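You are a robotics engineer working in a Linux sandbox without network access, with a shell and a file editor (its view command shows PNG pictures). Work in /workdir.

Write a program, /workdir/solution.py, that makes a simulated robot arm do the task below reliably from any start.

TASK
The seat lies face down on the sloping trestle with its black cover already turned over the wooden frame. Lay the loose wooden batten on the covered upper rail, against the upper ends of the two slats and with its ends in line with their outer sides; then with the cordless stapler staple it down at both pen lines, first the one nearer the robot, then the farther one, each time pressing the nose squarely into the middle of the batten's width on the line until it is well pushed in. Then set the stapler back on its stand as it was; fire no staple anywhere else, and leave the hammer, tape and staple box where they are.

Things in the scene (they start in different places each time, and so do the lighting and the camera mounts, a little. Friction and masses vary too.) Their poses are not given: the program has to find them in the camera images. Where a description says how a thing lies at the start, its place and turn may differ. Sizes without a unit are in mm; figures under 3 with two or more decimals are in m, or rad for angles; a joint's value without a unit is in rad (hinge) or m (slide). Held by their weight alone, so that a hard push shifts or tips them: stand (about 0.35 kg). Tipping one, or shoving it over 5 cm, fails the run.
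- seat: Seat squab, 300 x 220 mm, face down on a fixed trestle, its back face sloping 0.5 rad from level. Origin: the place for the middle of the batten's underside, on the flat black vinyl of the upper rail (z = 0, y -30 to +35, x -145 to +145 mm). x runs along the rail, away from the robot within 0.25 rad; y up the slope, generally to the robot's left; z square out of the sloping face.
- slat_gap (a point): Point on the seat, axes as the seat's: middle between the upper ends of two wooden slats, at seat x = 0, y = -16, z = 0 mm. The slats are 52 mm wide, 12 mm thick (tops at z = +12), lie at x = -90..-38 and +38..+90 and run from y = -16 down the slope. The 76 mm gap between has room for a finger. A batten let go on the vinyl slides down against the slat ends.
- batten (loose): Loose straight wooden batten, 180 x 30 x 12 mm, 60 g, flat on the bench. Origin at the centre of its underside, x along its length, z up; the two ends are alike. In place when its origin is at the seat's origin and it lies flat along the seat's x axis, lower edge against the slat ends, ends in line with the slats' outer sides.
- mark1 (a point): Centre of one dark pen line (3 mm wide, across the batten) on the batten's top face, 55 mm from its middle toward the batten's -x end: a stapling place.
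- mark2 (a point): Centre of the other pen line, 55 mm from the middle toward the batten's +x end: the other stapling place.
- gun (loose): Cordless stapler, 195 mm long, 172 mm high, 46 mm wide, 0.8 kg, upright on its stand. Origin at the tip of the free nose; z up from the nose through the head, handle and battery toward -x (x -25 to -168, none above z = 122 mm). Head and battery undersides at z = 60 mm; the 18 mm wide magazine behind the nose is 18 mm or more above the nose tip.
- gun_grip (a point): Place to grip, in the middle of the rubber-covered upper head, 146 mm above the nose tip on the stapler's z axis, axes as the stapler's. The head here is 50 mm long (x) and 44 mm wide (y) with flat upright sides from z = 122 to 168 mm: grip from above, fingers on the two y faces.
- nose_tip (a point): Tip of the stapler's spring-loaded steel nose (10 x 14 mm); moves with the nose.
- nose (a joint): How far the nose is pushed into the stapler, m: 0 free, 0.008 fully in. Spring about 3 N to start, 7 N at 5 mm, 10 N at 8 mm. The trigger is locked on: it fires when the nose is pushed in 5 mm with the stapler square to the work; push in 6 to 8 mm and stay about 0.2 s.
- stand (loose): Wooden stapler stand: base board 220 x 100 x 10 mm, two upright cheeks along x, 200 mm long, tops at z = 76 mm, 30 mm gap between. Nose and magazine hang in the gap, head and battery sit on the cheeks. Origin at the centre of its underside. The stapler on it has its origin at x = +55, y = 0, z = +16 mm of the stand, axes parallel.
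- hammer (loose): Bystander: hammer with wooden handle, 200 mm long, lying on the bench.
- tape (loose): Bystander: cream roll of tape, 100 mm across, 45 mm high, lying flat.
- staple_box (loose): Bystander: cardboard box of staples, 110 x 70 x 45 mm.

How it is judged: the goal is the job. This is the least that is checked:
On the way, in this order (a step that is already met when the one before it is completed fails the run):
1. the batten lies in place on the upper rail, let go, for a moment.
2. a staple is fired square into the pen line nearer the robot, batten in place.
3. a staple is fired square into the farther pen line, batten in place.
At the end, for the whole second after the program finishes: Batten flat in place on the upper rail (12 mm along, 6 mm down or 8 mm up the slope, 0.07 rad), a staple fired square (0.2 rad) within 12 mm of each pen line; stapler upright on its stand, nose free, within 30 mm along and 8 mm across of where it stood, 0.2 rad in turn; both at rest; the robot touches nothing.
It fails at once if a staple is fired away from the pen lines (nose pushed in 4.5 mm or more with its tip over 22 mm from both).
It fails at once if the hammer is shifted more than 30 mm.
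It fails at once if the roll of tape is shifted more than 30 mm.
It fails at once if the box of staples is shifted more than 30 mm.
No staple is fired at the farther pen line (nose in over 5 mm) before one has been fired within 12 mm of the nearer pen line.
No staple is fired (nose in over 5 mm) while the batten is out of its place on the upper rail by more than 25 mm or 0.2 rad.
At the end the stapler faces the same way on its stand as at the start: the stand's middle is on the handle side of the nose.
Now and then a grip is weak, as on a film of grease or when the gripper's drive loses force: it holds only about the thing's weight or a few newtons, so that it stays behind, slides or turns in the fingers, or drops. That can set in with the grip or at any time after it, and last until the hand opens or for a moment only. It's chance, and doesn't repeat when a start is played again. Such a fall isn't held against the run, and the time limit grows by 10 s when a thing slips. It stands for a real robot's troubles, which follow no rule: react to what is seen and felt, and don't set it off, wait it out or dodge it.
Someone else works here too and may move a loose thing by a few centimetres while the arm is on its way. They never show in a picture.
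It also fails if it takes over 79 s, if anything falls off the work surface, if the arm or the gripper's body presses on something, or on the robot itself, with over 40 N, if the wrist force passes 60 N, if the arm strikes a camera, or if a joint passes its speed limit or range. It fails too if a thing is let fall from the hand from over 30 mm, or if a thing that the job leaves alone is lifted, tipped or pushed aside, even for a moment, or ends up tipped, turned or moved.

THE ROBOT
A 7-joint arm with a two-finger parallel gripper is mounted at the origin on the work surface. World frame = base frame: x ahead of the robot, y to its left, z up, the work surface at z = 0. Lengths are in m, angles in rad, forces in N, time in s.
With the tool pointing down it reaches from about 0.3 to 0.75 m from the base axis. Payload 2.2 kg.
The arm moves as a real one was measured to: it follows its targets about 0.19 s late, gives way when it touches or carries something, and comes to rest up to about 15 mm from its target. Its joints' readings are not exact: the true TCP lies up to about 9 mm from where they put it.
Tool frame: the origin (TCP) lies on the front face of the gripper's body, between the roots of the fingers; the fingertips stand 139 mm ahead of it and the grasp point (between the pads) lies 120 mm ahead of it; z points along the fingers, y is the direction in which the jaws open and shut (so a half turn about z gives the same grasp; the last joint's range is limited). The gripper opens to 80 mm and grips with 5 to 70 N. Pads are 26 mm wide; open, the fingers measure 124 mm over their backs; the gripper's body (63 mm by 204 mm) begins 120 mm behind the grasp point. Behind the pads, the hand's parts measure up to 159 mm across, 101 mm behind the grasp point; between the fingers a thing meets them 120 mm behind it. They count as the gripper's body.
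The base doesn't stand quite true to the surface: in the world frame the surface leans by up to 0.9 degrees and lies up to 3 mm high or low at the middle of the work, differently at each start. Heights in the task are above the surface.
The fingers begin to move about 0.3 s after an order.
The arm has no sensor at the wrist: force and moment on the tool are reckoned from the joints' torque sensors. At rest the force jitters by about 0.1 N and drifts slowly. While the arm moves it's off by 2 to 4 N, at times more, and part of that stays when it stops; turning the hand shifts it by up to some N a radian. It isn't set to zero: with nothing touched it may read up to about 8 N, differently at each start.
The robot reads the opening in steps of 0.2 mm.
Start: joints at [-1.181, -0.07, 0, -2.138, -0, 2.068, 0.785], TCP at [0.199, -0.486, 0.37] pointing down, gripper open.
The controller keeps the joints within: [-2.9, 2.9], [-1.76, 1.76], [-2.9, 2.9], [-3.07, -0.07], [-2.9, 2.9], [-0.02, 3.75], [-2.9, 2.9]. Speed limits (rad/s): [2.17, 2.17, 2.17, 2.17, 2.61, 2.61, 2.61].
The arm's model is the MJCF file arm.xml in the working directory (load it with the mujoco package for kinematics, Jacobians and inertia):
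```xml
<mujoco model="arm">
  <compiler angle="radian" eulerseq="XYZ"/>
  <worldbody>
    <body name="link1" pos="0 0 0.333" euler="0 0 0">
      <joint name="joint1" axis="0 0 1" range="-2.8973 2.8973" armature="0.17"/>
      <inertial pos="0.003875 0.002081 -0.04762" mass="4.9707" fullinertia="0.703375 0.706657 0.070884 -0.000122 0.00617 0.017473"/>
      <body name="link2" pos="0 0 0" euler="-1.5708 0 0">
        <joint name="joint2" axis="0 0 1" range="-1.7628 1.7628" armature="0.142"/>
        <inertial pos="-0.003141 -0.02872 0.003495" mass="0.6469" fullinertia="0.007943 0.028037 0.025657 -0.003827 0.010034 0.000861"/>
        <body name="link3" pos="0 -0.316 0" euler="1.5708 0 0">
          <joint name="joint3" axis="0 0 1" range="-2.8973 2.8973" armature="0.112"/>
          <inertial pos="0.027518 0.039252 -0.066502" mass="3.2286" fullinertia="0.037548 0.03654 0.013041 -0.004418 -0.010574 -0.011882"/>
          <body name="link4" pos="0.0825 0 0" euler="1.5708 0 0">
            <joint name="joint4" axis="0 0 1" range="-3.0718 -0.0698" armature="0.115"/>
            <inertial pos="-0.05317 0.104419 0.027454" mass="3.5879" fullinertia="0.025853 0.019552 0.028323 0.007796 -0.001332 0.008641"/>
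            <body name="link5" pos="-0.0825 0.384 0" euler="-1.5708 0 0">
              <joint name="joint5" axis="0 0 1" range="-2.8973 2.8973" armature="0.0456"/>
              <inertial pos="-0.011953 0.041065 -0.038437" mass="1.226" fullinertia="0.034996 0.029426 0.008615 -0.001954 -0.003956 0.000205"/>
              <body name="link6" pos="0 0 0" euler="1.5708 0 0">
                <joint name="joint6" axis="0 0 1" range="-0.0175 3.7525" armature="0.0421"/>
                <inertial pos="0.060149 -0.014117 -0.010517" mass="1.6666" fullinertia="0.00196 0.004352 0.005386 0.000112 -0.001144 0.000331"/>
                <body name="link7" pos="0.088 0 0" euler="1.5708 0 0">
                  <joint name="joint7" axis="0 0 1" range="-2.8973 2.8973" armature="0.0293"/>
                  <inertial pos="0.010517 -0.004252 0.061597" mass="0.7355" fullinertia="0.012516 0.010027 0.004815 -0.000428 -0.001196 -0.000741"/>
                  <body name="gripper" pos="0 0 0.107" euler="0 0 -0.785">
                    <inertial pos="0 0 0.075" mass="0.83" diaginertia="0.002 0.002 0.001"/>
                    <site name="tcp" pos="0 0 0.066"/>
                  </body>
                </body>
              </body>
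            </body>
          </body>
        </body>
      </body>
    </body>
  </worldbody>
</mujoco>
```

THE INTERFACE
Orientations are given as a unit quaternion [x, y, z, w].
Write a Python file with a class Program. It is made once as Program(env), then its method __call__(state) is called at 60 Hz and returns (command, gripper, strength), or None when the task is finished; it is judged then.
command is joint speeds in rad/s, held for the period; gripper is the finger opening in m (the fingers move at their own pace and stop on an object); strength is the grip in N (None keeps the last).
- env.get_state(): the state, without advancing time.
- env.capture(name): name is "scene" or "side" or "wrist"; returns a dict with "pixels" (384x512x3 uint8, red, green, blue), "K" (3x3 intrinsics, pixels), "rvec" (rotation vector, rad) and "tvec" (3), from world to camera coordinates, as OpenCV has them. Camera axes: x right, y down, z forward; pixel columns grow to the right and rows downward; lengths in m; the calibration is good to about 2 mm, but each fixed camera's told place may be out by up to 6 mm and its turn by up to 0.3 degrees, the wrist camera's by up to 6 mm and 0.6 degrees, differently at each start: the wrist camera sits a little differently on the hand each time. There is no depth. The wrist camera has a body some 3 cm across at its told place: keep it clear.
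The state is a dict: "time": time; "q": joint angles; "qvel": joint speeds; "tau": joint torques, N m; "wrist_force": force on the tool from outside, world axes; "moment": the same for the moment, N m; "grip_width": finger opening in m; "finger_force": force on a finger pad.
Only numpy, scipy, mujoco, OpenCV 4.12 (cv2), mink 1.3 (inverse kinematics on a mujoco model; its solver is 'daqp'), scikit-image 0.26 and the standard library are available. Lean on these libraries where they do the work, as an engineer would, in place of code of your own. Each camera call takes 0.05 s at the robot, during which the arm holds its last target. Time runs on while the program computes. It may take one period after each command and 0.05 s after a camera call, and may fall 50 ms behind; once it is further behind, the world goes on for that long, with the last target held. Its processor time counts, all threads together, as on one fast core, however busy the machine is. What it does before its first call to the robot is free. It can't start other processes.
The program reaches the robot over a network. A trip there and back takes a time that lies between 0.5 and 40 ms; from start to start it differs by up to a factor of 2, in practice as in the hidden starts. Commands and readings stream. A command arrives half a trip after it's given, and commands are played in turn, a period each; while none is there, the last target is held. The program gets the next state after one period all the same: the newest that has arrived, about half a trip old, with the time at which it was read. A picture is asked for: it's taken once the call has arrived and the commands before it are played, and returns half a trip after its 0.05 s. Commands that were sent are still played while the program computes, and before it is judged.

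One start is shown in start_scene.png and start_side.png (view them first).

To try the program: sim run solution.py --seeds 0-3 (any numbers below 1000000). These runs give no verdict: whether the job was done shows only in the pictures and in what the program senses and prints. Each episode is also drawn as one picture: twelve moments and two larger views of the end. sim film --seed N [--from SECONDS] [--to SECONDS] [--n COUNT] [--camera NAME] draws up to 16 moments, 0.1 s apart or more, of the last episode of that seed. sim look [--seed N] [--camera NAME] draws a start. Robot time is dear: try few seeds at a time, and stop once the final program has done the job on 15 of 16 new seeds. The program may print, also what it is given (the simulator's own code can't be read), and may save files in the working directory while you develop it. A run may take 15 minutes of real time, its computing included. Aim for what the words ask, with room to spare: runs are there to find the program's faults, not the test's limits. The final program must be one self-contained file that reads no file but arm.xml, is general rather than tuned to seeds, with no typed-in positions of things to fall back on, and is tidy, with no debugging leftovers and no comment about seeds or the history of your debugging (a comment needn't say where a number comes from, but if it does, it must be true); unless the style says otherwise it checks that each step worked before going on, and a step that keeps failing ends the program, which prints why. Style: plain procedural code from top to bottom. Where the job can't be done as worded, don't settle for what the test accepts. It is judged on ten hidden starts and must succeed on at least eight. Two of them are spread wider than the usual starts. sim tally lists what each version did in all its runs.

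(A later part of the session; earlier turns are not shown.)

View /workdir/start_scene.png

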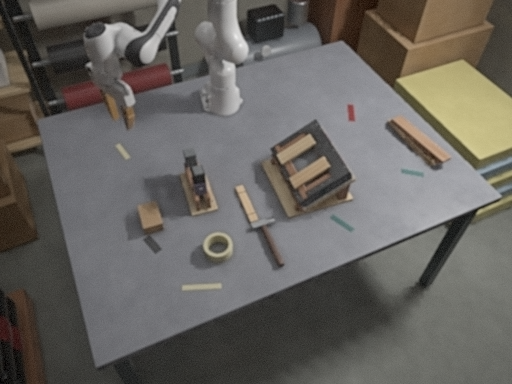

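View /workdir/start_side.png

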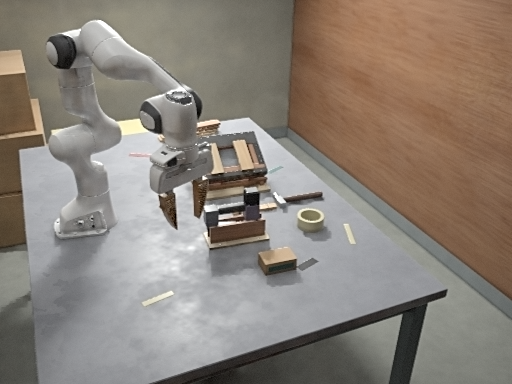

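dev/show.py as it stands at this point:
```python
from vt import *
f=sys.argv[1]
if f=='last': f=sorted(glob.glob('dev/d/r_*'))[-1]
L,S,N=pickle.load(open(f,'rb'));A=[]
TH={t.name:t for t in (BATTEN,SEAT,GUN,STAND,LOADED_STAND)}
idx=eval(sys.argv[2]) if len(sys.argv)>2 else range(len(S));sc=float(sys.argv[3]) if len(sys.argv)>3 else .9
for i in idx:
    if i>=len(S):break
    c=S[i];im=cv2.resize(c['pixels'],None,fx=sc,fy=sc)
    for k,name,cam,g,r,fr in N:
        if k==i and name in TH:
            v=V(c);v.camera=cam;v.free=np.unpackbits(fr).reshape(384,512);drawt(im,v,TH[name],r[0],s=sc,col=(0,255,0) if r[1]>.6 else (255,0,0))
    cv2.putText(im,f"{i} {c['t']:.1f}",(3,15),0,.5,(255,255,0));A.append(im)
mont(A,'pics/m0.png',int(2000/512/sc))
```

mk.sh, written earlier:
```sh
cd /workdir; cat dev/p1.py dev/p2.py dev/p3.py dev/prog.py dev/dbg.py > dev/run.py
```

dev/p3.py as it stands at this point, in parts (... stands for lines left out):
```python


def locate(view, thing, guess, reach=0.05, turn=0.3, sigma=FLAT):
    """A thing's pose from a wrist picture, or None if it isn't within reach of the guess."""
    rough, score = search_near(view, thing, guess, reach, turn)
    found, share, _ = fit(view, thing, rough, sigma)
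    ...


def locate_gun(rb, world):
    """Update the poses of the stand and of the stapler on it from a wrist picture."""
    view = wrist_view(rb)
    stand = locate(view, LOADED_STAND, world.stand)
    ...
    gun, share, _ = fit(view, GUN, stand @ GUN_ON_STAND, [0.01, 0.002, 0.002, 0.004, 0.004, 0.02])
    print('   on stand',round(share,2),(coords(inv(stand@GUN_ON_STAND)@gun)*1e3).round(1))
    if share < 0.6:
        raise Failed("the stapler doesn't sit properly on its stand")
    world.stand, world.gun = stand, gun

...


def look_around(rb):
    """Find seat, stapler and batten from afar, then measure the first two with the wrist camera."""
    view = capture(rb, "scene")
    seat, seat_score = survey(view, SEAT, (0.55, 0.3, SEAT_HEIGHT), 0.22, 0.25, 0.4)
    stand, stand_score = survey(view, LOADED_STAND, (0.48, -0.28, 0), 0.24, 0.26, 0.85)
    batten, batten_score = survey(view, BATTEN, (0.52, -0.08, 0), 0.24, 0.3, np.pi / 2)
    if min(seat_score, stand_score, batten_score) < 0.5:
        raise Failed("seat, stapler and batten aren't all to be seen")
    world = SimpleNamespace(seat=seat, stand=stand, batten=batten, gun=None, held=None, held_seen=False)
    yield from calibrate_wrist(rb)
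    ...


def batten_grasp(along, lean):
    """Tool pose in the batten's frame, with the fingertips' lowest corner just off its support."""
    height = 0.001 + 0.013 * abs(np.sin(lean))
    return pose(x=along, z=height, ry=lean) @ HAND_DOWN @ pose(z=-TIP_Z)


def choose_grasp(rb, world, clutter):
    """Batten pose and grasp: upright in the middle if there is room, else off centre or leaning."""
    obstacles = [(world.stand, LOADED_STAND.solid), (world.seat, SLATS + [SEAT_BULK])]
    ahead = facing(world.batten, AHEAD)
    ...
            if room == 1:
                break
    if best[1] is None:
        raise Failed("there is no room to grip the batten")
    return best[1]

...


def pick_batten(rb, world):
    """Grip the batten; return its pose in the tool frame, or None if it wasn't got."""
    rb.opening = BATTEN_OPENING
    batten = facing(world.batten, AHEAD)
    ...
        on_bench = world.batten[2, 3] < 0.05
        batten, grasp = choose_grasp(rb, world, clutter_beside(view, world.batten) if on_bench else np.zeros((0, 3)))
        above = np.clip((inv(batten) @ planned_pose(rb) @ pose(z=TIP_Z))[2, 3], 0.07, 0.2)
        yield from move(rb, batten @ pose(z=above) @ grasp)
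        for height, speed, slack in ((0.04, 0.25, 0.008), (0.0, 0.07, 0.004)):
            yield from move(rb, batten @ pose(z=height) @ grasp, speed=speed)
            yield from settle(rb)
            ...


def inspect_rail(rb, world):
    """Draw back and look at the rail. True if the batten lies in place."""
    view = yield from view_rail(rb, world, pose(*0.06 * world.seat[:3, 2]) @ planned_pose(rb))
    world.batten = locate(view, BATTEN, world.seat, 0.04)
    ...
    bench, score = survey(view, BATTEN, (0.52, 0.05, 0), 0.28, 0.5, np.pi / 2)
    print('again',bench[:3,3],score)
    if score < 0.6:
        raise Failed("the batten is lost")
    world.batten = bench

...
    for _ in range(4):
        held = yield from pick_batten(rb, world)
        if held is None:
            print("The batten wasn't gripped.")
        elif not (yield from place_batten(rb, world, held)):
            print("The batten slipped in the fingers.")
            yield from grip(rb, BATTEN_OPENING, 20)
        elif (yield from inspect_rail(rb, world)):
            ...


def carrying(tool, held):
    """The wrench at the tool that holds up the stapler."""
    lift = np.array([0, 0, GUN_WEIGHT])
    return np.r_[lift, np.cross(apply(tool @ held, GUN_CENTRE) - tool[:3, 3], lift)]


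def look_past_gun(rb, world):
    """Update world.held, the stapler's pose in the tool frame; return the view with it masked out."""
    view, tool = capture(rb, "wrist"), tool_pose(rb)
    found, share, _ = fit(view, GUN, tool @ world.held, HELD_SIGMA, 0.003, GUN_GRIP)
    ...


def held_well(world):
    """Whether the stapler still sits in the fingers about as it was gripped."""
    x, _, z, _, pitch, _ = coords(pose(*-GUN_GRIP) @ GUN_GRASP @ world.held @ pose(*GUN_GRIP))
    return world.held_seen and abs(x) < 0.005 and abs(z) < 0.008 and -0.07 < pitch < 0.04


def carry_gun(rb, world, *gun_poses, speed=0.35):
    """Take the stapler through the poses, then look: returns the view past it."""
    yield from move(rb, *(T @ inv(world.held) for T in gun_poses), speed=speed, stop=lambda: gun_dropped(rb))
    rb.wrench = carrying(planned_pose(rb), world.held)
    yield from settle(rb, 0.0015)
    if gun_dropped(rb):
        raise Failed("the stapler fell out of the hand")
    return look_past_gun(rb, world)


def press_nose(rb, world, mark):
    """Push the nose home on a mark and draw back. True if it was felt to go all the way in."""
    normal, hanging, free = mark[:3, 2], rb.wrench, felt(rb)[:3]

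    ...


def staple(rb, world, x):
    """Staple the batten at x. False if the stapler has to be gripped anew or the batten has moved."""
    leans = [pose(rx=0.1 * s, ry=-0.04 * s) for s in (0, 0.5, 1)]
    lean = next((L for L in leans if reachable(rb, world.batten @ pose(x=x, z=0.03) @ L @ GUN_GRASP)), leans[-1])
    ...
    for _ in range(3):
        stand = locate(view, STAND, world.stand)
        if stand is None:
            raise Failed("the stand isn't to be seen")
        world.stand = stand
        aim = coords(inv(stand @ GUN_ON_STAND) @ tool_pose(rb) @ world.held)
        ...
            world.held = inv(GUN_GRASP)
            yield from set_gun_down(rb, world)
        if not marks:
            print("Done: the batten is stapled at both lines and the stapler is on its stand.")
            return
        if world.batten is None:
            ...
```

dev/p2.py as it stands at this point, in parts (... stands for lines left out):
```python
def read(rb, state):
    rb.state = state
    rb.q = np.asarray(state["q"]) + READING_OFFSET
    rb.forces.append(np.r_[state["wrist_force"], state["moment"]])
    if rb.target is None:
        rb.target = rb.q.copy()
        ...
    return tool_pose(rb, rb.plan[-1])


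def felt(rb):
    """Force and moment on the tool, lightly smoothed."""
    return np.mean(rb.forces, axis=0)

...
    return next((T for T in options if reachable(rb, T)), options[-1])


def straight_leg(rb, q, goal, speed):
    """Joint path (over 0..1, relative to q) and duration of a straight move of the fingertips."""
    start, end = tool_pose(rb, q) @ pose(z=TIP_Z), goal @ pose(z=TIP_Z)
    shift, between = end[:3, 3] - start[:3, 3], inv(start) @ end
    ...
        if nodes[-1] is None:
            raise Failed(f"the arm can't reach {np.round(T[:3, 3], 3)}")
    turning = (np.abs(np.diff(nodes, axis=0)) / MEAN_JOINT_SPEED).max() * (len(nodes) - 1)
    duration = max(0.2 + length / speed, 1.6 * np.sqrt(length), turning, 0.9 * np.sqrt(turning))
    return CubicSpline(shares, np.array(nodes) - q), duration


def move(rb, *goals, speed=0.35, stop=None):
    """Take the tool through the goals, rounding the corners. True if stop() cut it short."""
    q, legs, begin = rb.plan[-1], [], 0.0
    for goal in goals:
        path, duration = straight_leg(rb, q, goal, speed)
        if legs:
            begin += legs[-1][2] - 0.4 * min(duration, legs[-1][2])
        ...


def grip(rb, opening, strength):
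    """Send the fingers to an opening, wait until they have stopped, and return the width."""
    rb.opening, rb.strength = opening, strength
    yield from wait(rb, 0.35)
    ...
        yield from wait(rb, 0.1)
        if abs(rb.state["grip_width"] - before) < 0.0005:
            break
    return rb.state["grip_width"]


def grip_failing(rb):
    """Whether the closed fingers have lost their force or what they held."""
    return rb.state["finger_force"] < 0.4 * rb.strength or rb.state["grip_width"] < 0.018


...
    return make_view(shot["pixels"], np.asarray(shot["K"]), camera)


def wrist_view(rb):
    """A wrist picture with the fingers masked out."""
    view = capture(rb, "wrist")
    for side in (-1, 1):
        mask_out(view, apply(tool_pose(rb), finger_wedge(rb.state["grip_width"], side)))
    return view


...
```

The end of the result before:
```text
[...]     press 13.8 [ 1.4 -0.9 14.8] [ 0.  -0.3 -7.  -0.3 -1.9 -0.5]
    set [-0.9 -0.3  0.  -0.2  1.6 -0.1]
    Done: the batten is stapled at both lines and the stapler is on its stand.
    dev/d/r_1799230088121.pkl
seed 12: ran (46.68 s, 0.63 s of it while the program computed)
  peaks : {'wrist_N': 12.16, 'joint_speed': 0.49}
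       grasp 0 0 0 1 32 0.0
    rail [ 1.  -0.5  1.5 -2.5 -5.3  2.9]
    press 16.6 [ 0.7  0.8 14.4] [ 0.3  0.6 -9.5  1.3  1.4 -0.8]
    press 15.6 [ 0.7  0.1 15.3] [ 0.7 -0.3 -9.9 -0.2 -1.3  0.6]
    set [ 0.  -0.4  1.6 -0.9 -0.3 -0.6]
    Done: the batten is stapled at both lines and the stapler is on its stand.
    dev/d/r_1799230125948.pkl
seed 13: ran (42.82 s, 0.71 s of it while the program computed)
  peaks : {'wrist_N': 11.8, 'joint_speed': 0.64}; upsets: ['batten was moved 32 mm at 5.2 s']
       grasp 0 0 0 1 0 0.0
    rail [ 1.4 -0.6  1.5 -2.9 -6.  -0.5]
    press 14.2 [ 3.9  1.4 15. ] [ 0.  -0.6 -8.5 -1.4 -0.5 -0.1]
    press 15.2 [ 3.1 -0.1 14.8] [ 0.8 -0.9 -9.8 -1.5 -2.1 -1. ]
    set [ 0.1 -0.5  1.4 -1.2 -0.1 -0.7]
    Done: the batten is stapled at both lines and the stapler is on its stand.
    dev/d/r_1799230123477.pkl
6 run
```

```bash
cd /workdir; sed -n '/^seed 10: /,/^seed 11: /p' dev/out.txt | grep -E "gun|press"; python dev/show.py dev/d/r_1799230083771.pkl "range(12,24)" 1.25
```

View /workdir/pics/m0.png

```text
       gun 22.3 0.98 [  1.9   0.4  -1.8  -0.1 -18.8  -0.4]
       gun alt 0.68 0.66
       gun 24.6 0.68 [  6.    0.6   0.9   0.8 -37.6   0.8]
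       gun alt 0.81 0.81
       gun 25.6 0.81 [  3.6   0.6   1.4   1.1 -22.6   1.3]
       gun alt 0.78 0.77
       gun 28.4 0.78 [  5.6   0.7   1.3   1.1 -36.5   2.2]
    press 13.3 [ 1.7 -0.8 14.7] [  1.3  -0.6  -7.4  -1.2 -12.    0.4]
       gun alt 0.77 0.77
       gun 30.2 0.77 [  5.1   0.6   1.3   0.6 -32.7   2.5]
       gun alt 0.8 0.8
       gun 31.3 0.8 [  5.    0.7   1.4   1.2 -31.3   2.6]
       gun 34.1 0.91 [  6.2   0.9   1.7   2.  -37.9   2.5]
    press 13.5 [ 1.4 -1.4 14.3] [ 0.5 -0.8 -7.1 -0.6 -5.  -0.5]
       gun alt 0.96 0.96
       gun 37.3 0.96 [  8.1   0.9  -0.9   2.2 -59.5   2.3]
       gun alt 0.47 0.93
       gun 38.4 0.93 [ 3.000e+01  2.000e-01 -5.000e-01 -6.000e-01 -2.064e+02 -1.000e-01]
       gun 39.3 0.95 [  30.5    0.3   -0.5   -0.6 -209.8   -0.3]
```

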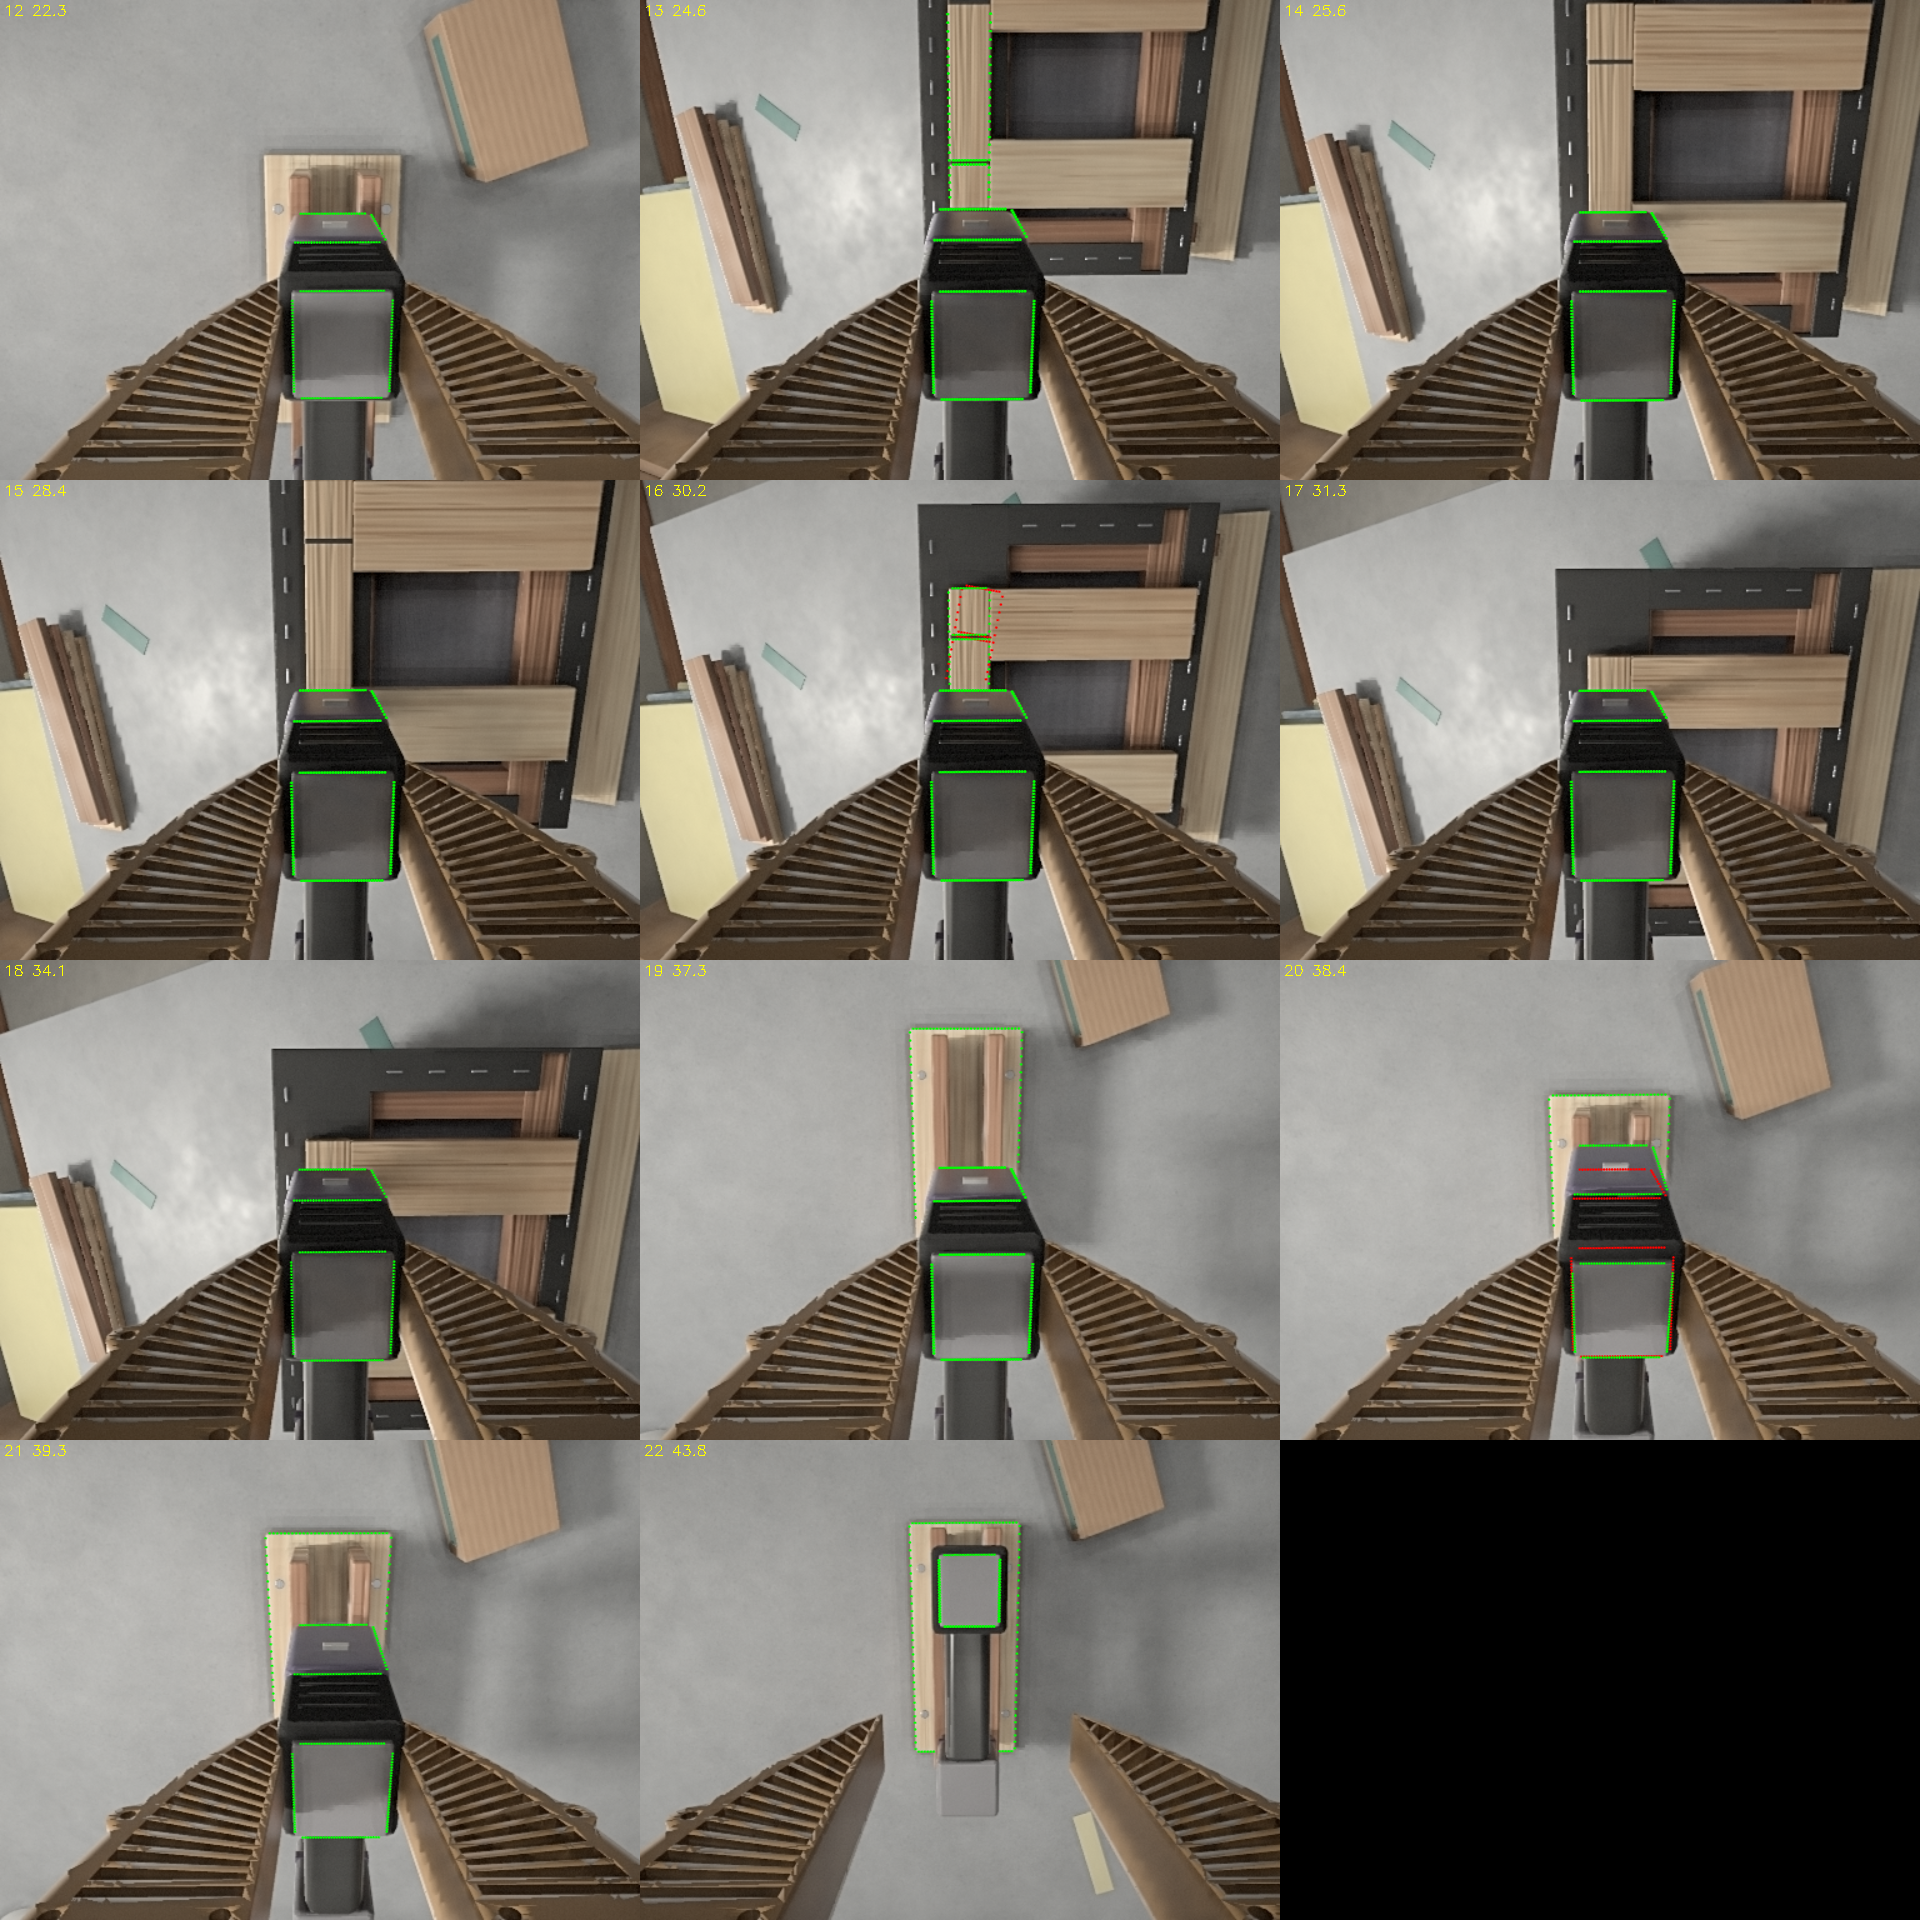

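```bash
cd /workdir; cat > dev/p3.py <<'E'


# ---------------------------------------------------------------- finding things

FLAT_SIGMA = [0.005, 0.005, 0.008, 0.012, 0.012, 0.05]


def locate(view, thing, guess, reach=0.05, turn=0.3, sigma=FLAT_SIGMA):
    """A thing's pose from a wrist picture, or None if it isn't within reach of the guess."""
    rough, score = search_near(view, thing, guess, reach, turn)
    found, share, keys = fit(view, thing, rough, sigma)
    if share < 0.9:
        found, share, keys = max((found, share, keys), fit(view, thing, guess, sigma), key=lambda f: f[1])
    if thing is BATTEN:
        return found if share > 0.55 and keys > 0.6 else None
    return found if share > 0.6 and score > 0.15 else None


def apart(a, b):
    """Distance between two poses in the first one's xy plane."""
    return np.linalg.norm((inv(a) @ b)[:2, 3])


def sight_gun(rb, world):
    """Update the poses of the stand and of the stapler on it from a wrist picture."""
    view = wrist_view(rb)
    stand = locate(view, LOADED_STAND, world.stand, 0.06)
    if stand is None:
        raise Failed("the stand with the stapler isn't to be seen")
    rough = slide_edges(view, GUN.edges, GUN.solid, [stand @ GUN_ON_STAND], grid(0.04, 0.007, 0.001))
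    gun, share, _ = fit(view, GUN, rough, [0.003, 0.002, 0.002, 0.004, 0.004, 0.02], 0.003, GUN_GRIP)
    if share < 0.55:
        raise Failed("the stapler doesn't sit properly on its stand")
    world.stand, world.gun = stand, gun


def view_stand(rb, world, *vias):
    yield from move(rb, *vias, world.stand @ GUN_ON_STAND @ pose(x=-0.06, z=0.12) @ GUN_GRASP)
    yield from settle(rb, 0.003)
    sight_gun(rb, world)


def view_rail(rb, world, *vias):
    yield from move(rb, *vias, world.seat @ pose(x=-0.045, y=-0.015, z=0.19) @ HAND_DOWN @ pose(z=-TIP_Z))
    yield from settle(rb, 0.003)
    return wrist_view(rb)


def sight_seat(view, world, reach):
    world.seat = locate(view, SEAT, world.seat, reach, 0.1)
    if world.seat is None:
        raise Failed("the seat's slats aren't to be seen")


def look_around(rb):
    """Find seat, stapler and batten from afar, then measure the first two with the wrist camera."""
    view = capture(rb, "scene")
    seat, seat_score = survey(view, SEAT, (0.55, 0.3, SEAT_HEIGHT), 0.22, 0.25, 0.4)
    stand, stand_score = survey(view, LOADED_STAND, (0.48, -0.28, 0), 0.24, 0.26, 0.85)
    batten, batten_score = survey(view, BATTEN, (0.52, -0.08, 0), 0.26, 0.3, np.pi / 2)
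    if min(seat_score, stand_score, batten_score) < 0.45:
        raise Failed("seat, stapler and batten aren't all to be seen")
    world = SimpleNamespace(seat=seat, stand=stand, batten=batten, gun=None, held=None, held_seen=False)
    yield from calibrate_wrist(rb)
    yield from view_stand(rb, world)
    sight_seat((yield from view_rail(rb, world)), world, 0.03)
    return world


# ---------------------------------------------------------------- the batten

BATTEN_OPENING = 0.048
CLEAR_Z = 0.22
AHEAD = np.array([1, 0.3, 0])
HAND_PARTS = [box(-32, 32, -102, 102, -70, 0), box(-25, 25, -64, 64, 0, 35),
              box(0, 86, -32, 12, -80, -28), box(-55, 55, -55, 55, -200, -70)]
HAND_POINTS = np.vstack([corners(b) for b in HAND_PARTS] + [
    face_points(b, axis, side, 0.016) for b in HAND_PARTS for axis in range(3) for side in (0, 1)])
FINGER_POINTS = np.vstack([np.linspace(w[i], w[i + 4], 12) for i in range(4)
                           for w in (finger_wedge(BATTEN_OPENING, -1), finger_wedge(BATTEN_OPENING, 1))])


def facing_ahead(batten):
    """The batten's pose or its half turn, whichever has its x axis pointing away from the robot."""
    return batten if batten[:3, 0] @ AHEAD >= 0 else batten @ pose(rz=np.pi)


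def clearance(points, obstacles):
    gaps = []
    for T, boxes in obstacles:
        p = apply(inv(T), points)
        gaps += [np.linalg.norm(np.maximum(np.maximum(b[0] - p, p - b[1]), 0), axis=1).min() for b in boxes]
    return min(gaps)


def batten_grasp(along, lean):
    """Tool pose in the batten's frame, with the fingertips' lowest corner just off its support."""
    height = 0.001 + 0.013 * abs(np.sin(lean))
    return pose(x=along, z=height, ry=lean) @ HAND_DOWN @ pose(z=-TIP_Z)


def clutter_beside(view, batten):
    """World points on the bench beside the batten that look unlike the rest of their strip."""
    if batten[2, 3] > 0.05:
        return np.zeros((0, 3))
    xs, ys = np.arange(-0.1, 0.1, 0.003), np.arange(0.019, 0.04, 0.003)
    points = apply(batten, np.stack(np.meshgrid(xs, np.r_[-ys, ys], [0.008]), -1)[:, :, 0])
    pixels = to_pixels(view, apply(inv(view.camera), points))
    rgb = sample(view.rgb, pixels)
    odd = np.abs(rgb - np.median(rgb, axis=1, keepdims=True)).max(2) > 22
    return points[odd & (sample(view.free, pixels) > 0)]


def choose_grasp(rb, world, clutter):
    """Batten pose and grasp: upright in the middle if there is room, else off centre or leaning."""
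    obstacles = [(world.stand, LOADED_STAND.solid), (world.seat, SLATS + [SEAT_BULK])]
    ahead = facing_ahead(world.batten)
    clutter_x = apply(inv(ahead), clutter)[:, 0]

    def cost(option):
        flip, along, lean = option
        crowding = np.sum(np.abs(clutter_x - along * (1 - 2 * flip)) < 0.021 + 0.02 * abs(lean))
        return 0.5 * flip + 5 * abs(along) + 2 * abs(lean) + 0.02 * min(crowding, 60)

    options = itertools.product((0, 1), (0, 0.012, -0.012, 0.035, -0.035, 0.055, -0.055, 0.072, -0.072),
                                (0, 0.15, -0.15, 0.3, -0.3, 0.45, -0.45, 0.6, -0.6))
    best_room, best = 0.3, None
    for flip, along, lean in sorted(options, key=cost):
        batten, grasp = ahead @ pose(rz=flip * np.pi), batten_grasp(along, lean)
        room = min(clearance(apply(batten @ grasp, FINGER_POINTS), obstacles) / 0.006, 1)
        for height in (0, 0.03, 0.06):
            if room > best_room:
                hand = apply(batten @ pose(z=height) @ grasp, HAND_POINTS)
                room = min(room, clearance(hand, obstacles) / 0.016)
        if room > best_room and reachable(rb, batten @ pose(z=0.16) @ grasp):
            best_room, best = room, (batten, grasp)
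            if room == 1:
                break
    if best is None:
        raise Failed("there is no room to grip the batten")
    return best


def pick_batten(rb, world):
    """Grip the batten; return its pose in the tool frame, or None if it wasn't got."""
    rb.opening = BATTEN_OPENING
    batten = facing_ahead(world.batten)
    lookouts = [batten @ pose(x=-0.04, z=CLEAR_Z) @ batten_grasp(0, lean) for lean in (0, -0.2, 0.2, -0.4)]
    yield from move(rb, raised(rb, CLEAR_Z), first_reachable(rb, lookouts))
    yield from settle(rb, 0.004)
    view = wrist_view(rb)
    world.batten = locate(view, BATTEN, batten, 0.06)
    if world.batten is None:
        return None
    clutter = clutter_beside(view, world.batten)
    for _ in range(3):
        batten, grasp = choose_grasp(rb, world, clutter)
        above = np.clip((inv(batten) @ planned_pose(rb) @ pose(z=TIP_Z))[2, 3], 0.07, 0.16)
        vias = [batten @ pose(z=above) @ grasp]
        for height, speed, slack in ((0.04, 0.25, 0.008), (0.0, 0.07, 0.004)):
            yield from move(rb, *vias, speed=speed)
            bumped = yield from move(rb, batten @ pose(z=height) @ grasp, speed=speed, stop=lambda: blocked(rb))
            if bumped:
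                break
            yield from settle(rb)
            world.batten, vias = locate(wrist_view(rb), BATTEN, batten), []
            if world.batten is None or apart(batten, world.batten) > slack:
                break
            batten = world.batten
        else:
            held = inv(tool_pose(rb)) @ batten
            yield from grip(rb, 0.0, 40)
            if not grip_failing(rb):
                return held
            print("The grip on the batten is weak: gripping again.")
            yield from grip(rb, BATTEN_OPENING, 20)
        yield from move(rb, batten @ pose(z=0.07) @ grasp)
        if bumped or world.batten is None:
            break
    return None


def held_batten(rb, held):
    """The batten's pose in the tool frame from a wrist picture; the old pose if it can't be made out."""
    view, tool = wrist_view(rb), tool_pose(rb)
    pinch = (inv(held) @ pose(z=TIP_Z - 0.005))[:3, 3]
    for pitch in (0, 0.15, -0.15, 0.3, -0.3, 0.45, -0.45):
        guess = tool @ held @ pose(*pinch, ry=pitch) @ pose(*-pinch)
        found, share, keys = fit(view, BATTEN, guess, [0.005, 0.001, 0.004, 0.01, 0.08, 0.005], pivot=pinch)
        if share > 0.6 and keys > 0.6:
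            return inv(tool) @ found
    return held


def place_batten(rb, world, held):
    """Carry the batten to the rail and let it go there; False if the grip failed on the way."""
    def over_rail(turn, z):
        return world.seat @ pose(y=0.002 if in_gap else 0.011, z=z, rz=turn) @ inv(held)

    # A finger that doesn't fit between the slats needs room above their ends.
    in_gap = abs((inv(held) @ pose(z=TIP_Z))[0, 3]) < 0.017
    turn = next((a for a in (0, np.pi) if reachable(rb, over_rail(a, 0.07))), 0)
    here = planned_pose(rb)
    if (yield from move(rb, pose(z=0.02) @ here, speed=0.06, stop=lambda: grip_failing(rb))):
        if not hand_empty(rb):
            yield from move(rb, here, speed=0.06, stop=lambda: blocked(rb))
        yield from grip(rb, BATTEN_OPENING, 20)
        return False
    world.batten = None
    lifted = first_reachable(rb, [raised(rb, CLEAR_Z), raised(rb, CLEAR_Z - 0.03), raised(rb, 0.16)])
    if (yield from move(rb, lifted, over_rail(turn, 0.07), over_rail(turn, 0.025), stop=lambda: hand_empty(rb))):
        return False
    yield from settle(rb)
    held = held_batten(rb, held)
    yield from move(rb, over_rail(turn, 0.015), over_rail(turn, 0.0), speed=0.04, stop=lambda: blocked(rb))
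    yield from settle(rb, 0.0015, 0.4)
    yield from grip(rb, 0.046 if in_gap else 0.036, 20)
    return True


def inspect_rail(rb, world):
    """Draw back and look at the rail. True if the batten lies in place."""
    view = yield from view_rail(rb, world, pose(*0.06 * world.seat[:3, 2]) @ planned_pose(rb))
    world.batten = locate(view, BATTEN, world.seat, 0.06)
    if world.batten is None:
        return False
    mask_out(view, apply(world.batten, corners(PLANK)))
    sight_seat(view, world, 0.008)
    off = coords(inv(world.seat) @ world.batten)
    print(f"Batten on the rail: {off[0] * 1000:+.1f} mm along, {off[1] * 1000:+.1f} mm up, turned {off[5]:+.3f} rad.")
    return bool(np.all(np.abs(off) < [0.005, 0.004, 0.006, 0.1, 0.05, 0.03]))


def find_lost_batten(rb, world):
    """Take the hand out of the way and look for the batten on the bench, else on the rail."""
    rb.opening = BATTEN_OPENING
    yield from move(rb, raised(rb, CLEAR_Z + 0.04), pose(0.33, 0, 0.45) @ HAND_DOWN)
    view = capture(rb, "scene")
    for b in SLATS:
        mask_out(view, apply(world.seat, corners(b)))
    world.batten, score = survey(view, BATTEN, (0.52, 0.0, 0), 0.28, 0.42, np.pi / 2)
    if score > 0.7:
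        return False
    likeliest = world.batten
    in_place = yield from inspect_rail(rb, world)
    if world.batten is None and score < 0.45:
        raise Failed("the batten is lost")
    if world.batten is None:
        world.batten = likeliest
    return in_place


def lay_batten(rb, world):
    for _ in range(4):
        if world.batten is None and (yield from find_lost_batten(rb, world)):
            return
        held = yield from pick_batten(rb, world)
        if held is None:
            print("The batten wasn't gripped.")
        elif not (yield from place_batten(rb, world, held)):
            print("The batten slipped in the fingers.")
        elif (yield from inspect_rail(rb, world)):
            return
    raise Failed("the batten couldn't be laid in place with its pen lines up")


# ---------------------------------------------------------------- the stapler

GUN_WEIGHT = 8.2
GUN_CENTRE = np.array([-0.02, 0, 0.09])
GUN_ACCEL = 1.3
HELD_SIGMA = [0.002, 0.0007, 0.004, 0.002, 0.05, 0.003]


def carrying(tool, held):
    """The wrench at the tool that holds up the stapler."""
    lift = np.array([0, 0, GUN_WEIGHT])
    return np.r_[lift, np.cross(apply(tool @ held, GUN_CENTRE) - tool[:3, 3], lift)]


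def look_past_gun(rb, world):
    """Update world.held, the stapler's pose in the tool frame; return the view with it masked out."""
    view, tool = capture(rb, "wrist"), tool_pose(rb)
    found, share, _ = fit(view, GUN, tool @ world.held, HELD_SIGMA, 0.003, GUN_GRIP)
    if share < 0.85 or abs(coords(inv(tool @ world.held) @ found)[4]) > 0.02:
        swings = [tool @ inv(GUN_GRASP) @ pose(*GUN_GRIP, ry=pitch) @ pose(*-GUN_GRIP)
                  for pitch in np.arange(-0.81, 0.1, 0.03)]
        slides = np.array(list(itertools.product(np.arange(-8, 9) * 0.0015, [0], np.arange(-15, 7) * 0.003)))
        rough = slide_edges(view, GUN.edges, GUN.solid, swings, slides)
        slipped, slipped_share, _ = fit(view, GUN, rough, HELD_SIGMA, 0.003, GUN_GRIP)
        if slipped_share > share + 0.06:
            found, share = slipped, slipped_share
    world.held, world.held_seen = inv(tool) @ found, share > 0.55
    for b in GUN.solid:
        mask_out(view, apply(found, corners(b)))
    mask_fingers(rb, view)
    return view


def held_well(world):
    """Whether the stapler still sits in the fingers about as it was gripped."""
    x, _, z, _, pitch, _ = coords(pose(*-GUN_GRIP) @ GUN_GRASP @ world.held @ pose(*GUN_GRIP))
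    return world.held_seen and abs(x) < 0.005 and abs(z) < 0.008 and -0.07 < pitch < 0.04


def pick_gun(rb, world):
    """From above the stand, grip the stapler and lift it a little. True if it came along properly."""
    for _ in range(4):
        for height, slack in ((0.06, 0.006), (0.0, 0.003)):
            aim = world.gun
            if (yield from move(rb, aim @ pose(z=height) @ GUN_GRASP, speed=0.12, stop=lambda: blocked(rb))):
                yield from view_stand(rb, world, pose(z=0.06) @ planned_pose(rb))
                break
            yield from settle(rb)
            sight_gun(rb, world)
            if apart(aim, world.gun) > slack:
                yield from move(rb, aim @ pose(z=0.06) @ GUN_GRASP)
                break
        else:
            break
    else:
        raise Failed("the fingers couldn't be put round the stapler's head")
    world.held = inv(tool_pose(rb)) @ world.gun
    yield from grip(rb, 0.0, 70)
    if grip_failing(rb):
        return False
    yield from ramp_wrench(rb, carrying(tool_pose(rb), world.held), 0.2)
    yield from move(rb, pose(z=0.02) @ planned_pose(rb), speed=0.04, stop=lambda: grip_failing(rb))
    yield from settle(rb, 0.002)
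    look_past_gun(rb, world)
    return held_well(world) and not grip_failing(rb)


def carry_gun(rb, world, *gun_poses, speed=0.3):
    """Take the stapler through the poses, then look: returns the view past it."""
    goals = [first_reachable(rb, [T @ inv(world.held), T @ GUN_GRASP]) for T in gun_poses]
    yield from move(rb, *goals, speed=speed, accel=GUN_ACCEL, stop=lambda: hand_empty(rb))
    rb.wrench = carrying(planned_pose(rb), world.held)
    yield from settle(rb, 0.0015)
    if hand_empty(rb):
        raise Failed("the stapler fell out of the hand")
    return look_past_gun(rb, world)


def press_nose(rb, world, mark):
    """Push the nose home on a mark and draw back. True if it was felt to go all the way in."""
    normal, hanging, free = mark[:3, 2], rb.wrench, felt(rb)

    def force():
        return (felt(rb) - free) @ normal

    def nose():
        return coords(inv(mark) @ tool_pose(rb) @ world.held)

    rb.pressing = -normal
    yield from move(rb, mark @ pose(z=-0.008) @ inv(world.held), speed=0.015)
    for push in np.arange(0, 22, 14 * DT):
        if force() > 13 or nose()[2] < -0.018:
            break
        rb.wrench = hanging - np.r_[push * normal, 0, 0, 0]
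        yield command(rb, rb.plan[-1])
    yield from wait(rb, 0.4)
    look_past_gun(rb, world)
    pushed, (x, y, z, *tilt, _) = force(), nose()
    print(f"Pressed with {pushed:.1f} N, {-z * 1000:.1f} mm deep, {x * 1000:+.1f} mm off the line, "
          f"{y * 1000:+.1f} mm off the middle, {np.linalg.norm(tilt):.3f} rad off the aim.")
    yield from ramp_wrench(rb, hanging, 0.25)
    rb.pressing = None
    yield from move(rb, pose(*(0.016 - z) * normal) @ tool_pose(rb), accel=GUN_ACCEL)
    return pushed > 10 and z < -0.004


def staple(rb, world, x):
    """Staple the batten at x. False if the stapler has to be gripped anew or the batten has moved."""
    # At the very edge of the arm's reach the stapler leans a little toward the robot.
    leans = [pose(rx=0.1 * s, ry=-0.04 * s) for s in (0, 0.5, 1)]
    lean = next((L for L in leans if reachable(rb, world.batten @ pose(x=x, z=0.03) @ L @ GUN_GRASP)), leans[-1])
    for _ in range(2):
        gun = planned_pose(rb) @ world.held
        out_of_stand = [pose(z=0.11 - gun[2, 3]) @ gun] if gun[2, 3] < 0.1 else []
        view = yield from carry_gun(rb, world, *out_of_stand, world.batten @ pose(x=x - 0.034, z=0.045) @ lean)
        if not held_well(world):
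            return False
        batten = locate(view, BATTEN, world.batten, 0.008, 0.1, [0.004, 0.004, 0.001, 0.003, 0.003, 0.01])
        if batten is None or apart(world.batten, batten) > 0.006:
            world.batten = None
            return False
        mark = batten @ pose(x=x, z=BATTEN_TOP) @ lean
        for _ in range(3):
            yield from carry_gun(rb, world, mark @ pose(z=0.008), speed=0.1)
            aim = coords(inv(mark) @ tool_pose(rb) @ world.held)
            if not held_well(world):
                return False
            if np.linalg.norm(aim[:2]) < 0.003 and np.linalg.norm(aim[3:5]) < 0.03:
                break
        else:
            return False
        if (yield from press_nose(rb, world, mark)):
            return True
    return False


def set_gun_down(rb, world):
    """Lower the stapler until the stand carries it, and let go. False if it stuck on the way."""
    def head_gap():
        return apply(world.stand @ GUN_ON_STAND, GUN_GRIP) - apply(tool_pose(rb) @ world.held, GUN_GRIP)

    start, hanging = planned_pose(rb), rb.wrench
    seated = pose(*head_gap() + tool_pose(rb)[:3, 3] - start[:3, 3]) @ start
    if head_gap()[2] < -0.025:
        yield from move(rb, pose(z=0.01) @ seated, speed=0.08, accel=GUN_ACCEL, stop=lambda: blocked(rb))
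    rb.pressing = np.array([0, 0, -1.0])
    yield from move(rb, seated, speed=0.03, stop=lambda: blocked(rb))
    yield from ramp_wrench(rb, np.r_[0, 0, -1.0, 0, 0, 0], 0.4)
    yield from wait(rb, 0.2)
    if head_gap()[2] < -0.015 and not hand_empty(rb):
        yield from ramp_wrench(rb, hanging, 0.2)
        rb.pressing = None
        return False
    yield from grip(rb, 0.08, 20)
    rb.wrench, rb.pressing = np.zeros(6), None
    yield from view_stand(rb, world, pose(z=0.065) @ planned_pose(rb))
    return True


def return_gun(rb, world):
    for _ in range(3):
        gun = planned_pose(rb) @ world.held
        rise = pose(x=-0.03, z=0.035) if gun[2, 3] > 0.15 else pose(z=0.11 - gun[2, 3])
        view = yield from carry_gun(rb, world, gun @ rise, world.stand @ GUN_ON_STAND @ pose(x=-0.06, z=0.11))
        for _ in range(3):
            world.stand = locate(view, STAND, world.stand, 0.06)
            if world.stand is None:
                raise Failed("the stand isn't to be seen")
            aim = coords(inv(world.stand @ GUN_ON_STAND) @ tool_pose(rb) @ world.held)
            if np.all(np.abs(aim[[0, 1, 4, 5]]) < [0.006, 0.002, 0.05, 0.02]):
                break
            view = yield from carry_gun(rb, world, world.stand @ GUN_ON_STAND @ pose(z=0.075))
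        if (yield from set_gun_down(rb, world)):
            return
    raise Failed("the stapler doesn't go into its stand")


def gun_seated(world):
    off = coords(inv(world.stand @ GUN_ON_STAND) @ world.gun)
    print(f"Stapler on its stand: {off[0] * 1000:+.1f} mm along, {off[1] * 1000:+.1f} mm across, "
          f"turned {off[5]:+.3f} rad.")
    return bool(np.all(np.abs(off[[0, 1, 2, 5]]) < [0.012, 0.005, 0.006, 0.08]))


# ---------------------------------------------------------------- the job

def job(rb):
    world = yield from look_around(rb)
    yield from lay_batten(rb, world)
    rb.opening = 0.08
    yield from view_stand(rb, world)
    marks = [-MARK_X, MARK_X]
    for _ in range(5):
        if (yield from pick_gun(rb, world)):
            while marks and (yield from staple(rb, world, marks[0])):
                marks.pop(0)
            yield from return_gun(rb, world)
        else:
            print("The grip on the stapler is weak: gripping again.")
            if not (yield from set_gun_down(rb, world)):
                yield from return_gun(rb, world)
        if not marks and gun_seated(world):
            print("Done: the batten is stapled at both lines and the stapler is on its stand.")
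            return
        if world.batten is None:
            if not (yield from inspect_rail(rb, world)):
                if len(marks) < 2:
                    raise Failed("the batten is out of place after the first staple")
                yield from lay_batten(rb, world)
            rb.opening = 0.08
            yield from view_stand(rb, world)
    raise Failed("the stapler keeps slipping, or doesn't go home on the line")
E
python - <<'E'
def rep(s,a,b):
    assert a in s,a
    return s.replace(a,b)
s=open('dev/p2.py').read()
s=rep(s,'''    """Force and moment on the tool, lightly smoothed."""''','''    """Force on the tool, lightly smoothed."""''')
s=rep(s,'''np.r_[state["wrist_force"], state["moment"]]''','''state["wrist_force"]''')
s=rep(s,"def felt(rb):",'''def raised(rb, height):
    """The planned pose, lifted if need be until the fingertips are at a height."""
    here = planned_pose(rb)
    return pose(z=max(height - (here @ pose(z=TIP_Z))[2, 3], 0)) @ here


def blocked(rb):
    """Whether something keeps the hand from advancing as far as it has been sent."""
    return (inv(tool_pose(rb)) @ tool_pose(rb, rb.plan[0]))[2, 3] > 0.012


def felt(rb):''')
s=rep(s,"goal, speed):","goal, speed, accel):")
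s=rep(s,"1.6 * np.sqrt(length), turning","np.sqrt(5.8 * length / accel), turning")
s=rep(s,"speed=0.35, stop=None):","speed=0.35, accel=2.3, stop=None):")
s=rep(s,"straight_leg(rb, q, goal, speed)\n","straight_leg(rb, q, goal, speed, accel)\n")
s=rep(s,"    q, legs, begin = rb.plan[-1], [], 0.0\n","    if not goals:\n        return False\n    q, legs, begin = rb.plan[-1], [], 0.0\n")
s=rep(s,'''def grip_failing(rb):''','''def hand_empty(rb):
    return rb.state["grip_width"] < 0.018


def grip_failing(rb):''')
s=rep(s,'''0.4 * rb.strength or rb.state["grip_width"] < 0.018''','0.4 * rb.strength or hand_empty(rb)')
s=rep(s,'''def wrist_view(rb):
    """A wrist picture with the fingers masked out."""
    view = capture(rb, "wrist")
    for side in (-1, 1):
        mask_out(view, apply(tool_pose(rb), finger_wedge(rb.state["grip_width"], side)))
''','''def mask_fingers(rb, view):
    for side in (-1, 1):
        mask_out(view, apply(tool_pose(rb), finger_wedge(rb.state["grip_width"], side)))


def wrist_view(rb):
    view = capture(rb, "wrist")
    mask_fingers(rb, view)
''')
s=rep(s,"wait until they have stopped, and return the width."," and wait until they have stopped.").replace("opening,  and","opening and")
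s=rep(s,'''            break
    return rb.state["grip_width"]
''','''            return
''')
open('dev/p2.py','w').write(s)
s=open('dev/p3.py').read()
s=rep(s,'''        vias = [batten @ pose(z=above) @ grasp]
''','''        yield from move(rb, batten @ pose(z=above) @ grasp)
''')
s=rep(s,"            yield from move(rb, *vias, speed=speed)\n","")
s=rep(s,"world.batten, vias = locate(wrist_view(rb), BATTEN, batten), []","world.batten = locate(wrist_view(rb), BATTEN, batten)")
open('dev/p3.py','w').write(s)
s=open('dev/p2.py').read()
s=rep(s,"    if not goals:\n        return False\n","")
open('dev/p2.py','w').write(s)
E
cat >> dev/dbg.py <<'E'
_lp=look_past_gun
def look_past_gun(rb,world):
    v=_lp(rb,world);c=coords(GUN_GRASP@world.held)*1e3;sh=max(n[4][1] for n in NOTES if n[0]==len(SHOTS)-1)
    if abs(c[4])>25 or abs(c[2])>3 or sh<.72: print('  ~gun',len(SHOTS)-1,round(rb.state['time'],1),round(sh,2),c[[0,2,4]].round(1))
    return v
_lo=locate
def locate(view,thing,guess,*a,**k):
    r=_lo(view,thing,guess,*a,**k);sh=max(n[4][1] for n in NOTES if n[0]==len(SHOTS)-1 and n[1]==thing.name)
    if r is None or sh<.75: print('  ~locate',len(SHOTS)-1,thing.name,r is not None,round(sh,2))
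    return r
_cg=choose_grasp
def choose_grasp(rb,world,cl):
    b,g=_cg(rb,world,cl);t=g@pose(z=TIP_Z)
    if abs(t[0,3])+abs(t[0,2])>1e-3 or b[:3,0]@AHEAD<0: print('  ~grasp',round(t[0,3],3),round(-t[0,2],2),b[:3,0]@AHEAD<0,len(cl))
    return b,g
_bl=blocked
def blocked(rb):
    r=_bl(rb)
    if r: print('  ~BLOCKED',round(rb.state['time'],2))
    return r
E
cat > dev/go.sh <<'E'
cd /workdir; sh dev/mk.sh; sim run dev/run.py --seeds $1 > dev/out.txt; cat dev/out.txt >> dev/all.txt; grep -v -E 'drawn|printed' dev/out.txt | sed 's/(forces smoothed.*limit)//'
E
sh dev/go.sh 14-19
```

```text
seed 14: ran (43.7 s, 0.77 s of it while the program computed)
  peaks : {'wrist_N': 11.31, 'joint_speed': 0.55}
    Batten on the rail: +1.2 mm along, -0.6 mm up, turned -0.002 rad.
    Pressed with 15.0 N, 9.7 mm deep, +0.0 mm off the line, -0.6 mm off the middle, 0.002 rad off the aim.
    Pressed with 15.0 N, 9.9 mm deep, +0.1 mm off the line, -0.5 mm off the middle, 0.000 rad off the aim.
    Stapler on its stand: +0.0 mm along, +0.1 mm across, turned +0.001 rad.
    Done: the batten is stapled at both lines and the stapler is on its stand.
    dev/d/r_1799230371107.pkl
seed 15: ran (45.44 s, 0.78 s of it while the program computed)
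  peaks : {'wrist_N': 11.95, 'joint_speed': 0.64}
    Batten on the rail: +0.0 mm along, -1.1 mm up, turned +0.001 rad.
    Pressed with 14.6 N, 9.4 mm deep, +1.1 mm off the line, -0.2 mm off the middle, 0.003 rad off the aim.
    Pressed with 14.1 N, 7.7 mm deep, +0.5 mm off the line, -0.2 mm off the middle, 0.001 rad off the aim.
    Stapler on its stand: -0.1 mm along, -0.0 mm across, turned +0.004 rad.
    Done: the batten is stapled at both lines and the stapler is on its stand.
    dev/d/r_1799230376758.pkl
seed 16: ran (42.15 s, 0.77 s of it while the program computed)
  peaks : {'wrist_N': 11.32, 'joint_speed': 0.64}; upsets: ['batten was moved 20 mm at 5.3 s']
      ~grasp 0.035 -0.0 False 197
    Batten on the rail: +0.6 mm along, -0.6 mm up, turned +0.003 rad.
    Pressed with 15.1 N, 10.3 mm deep, +0.7 mm off the line, -1.0 mm off the middle, 0.003 rad off the aim.
    Pressed with 14.5 N, 8.5 mm deep, +0.7 mm off the line, -0.6 mm off the middle, 0.003 rad off the aim.
    Stapler on its stand: -0.2 mm along, +0.1 mm across, turned -0.003 rad.
    Done: the batten is stapled at both lines and the stapler is on its stand.
    dev/d/r_1799230372445.pkl
seed 17: ran (42.12 s, 0.75 s of it while the program computed)
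  peaks : {'wrist_N': 11.91, 'joint_speed': 0.47}
    Batten on the rail: +0.6 mm along, -1.4 mm up, turned -0.000 rad.
    Pressed with 15.2 N, 10.2 mm deep, +0.6 mm off the line, -1.0 mm off the middle, 0.003 rad off the aim.
    Pressed with 14.7 N, 8.1 mm deep, +0.2 mm off the line, -0.5 mm off the middle, 0.001 rad off the aim.
    Stapler on its stand: -0.0 mm along, -0.6 mm across, turned +0.024 rad.
    Done: the batten is stapled at both lines and the stapler is on its stand.
    dev/d/r_1799230371286.pkl
seed 18: ran (43.68 s, 0.74 s of it while the program computed)
  peaks : {'wrist_N': 11.21, 'joint_speed': 0.65}; upsets: ['batten was moved 35 mm at 5.8 s']
    WEAK at 12.18 0.02673
    Batten on the rail: -0.4 mm along, -0.7 mm up, turned -0.000 rad.
    Pressed with 14.9 N, 9.3 mm deep, +0.3 mm off the line, +0.3 mm off the middle, 0.001 rad off the aim.
    Pressed with 15.1 N, 9.1 mm deep, +0.3 mm off the line, -0.2 mm off the middle, 0.001 rad off the aim.
    Stapler on its stand: -0.1 mm along, +0.1 mm across, turned -0.002 rad.
    Done: the batten is stapled at both lines and the stapler is on its stand.
    dev/d/r_1799230419582.pkl
seed 19: ran (42.93 s, 0.72 s of it while the program computed)
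  peaks : {'wrist_N': 11.5, 'joint_speed': 0.5}
    Batten on the rail: +2.5 mm along, -0.8 mm up, turned +0.003 rad.
    Pressed with 14.3 N, 11.0 mm deep, +0.0 mm off the line, -0.1 mm off the middle, 0.001 rad off the aim.
    Pressed with 13.9 N, 9.0 mm deep, +0.2 mm off the line, -0.0 mm off the middle, 0.001 rad off the aim.
    Stapler on its stand: -0.1 mm along, +0.1 mm across, turned -0.009 rad.
    Done: the batten is stapled at both lines and the stapler is on its stand.
    dev/d/r_1799230421532.pkl
6 run
```

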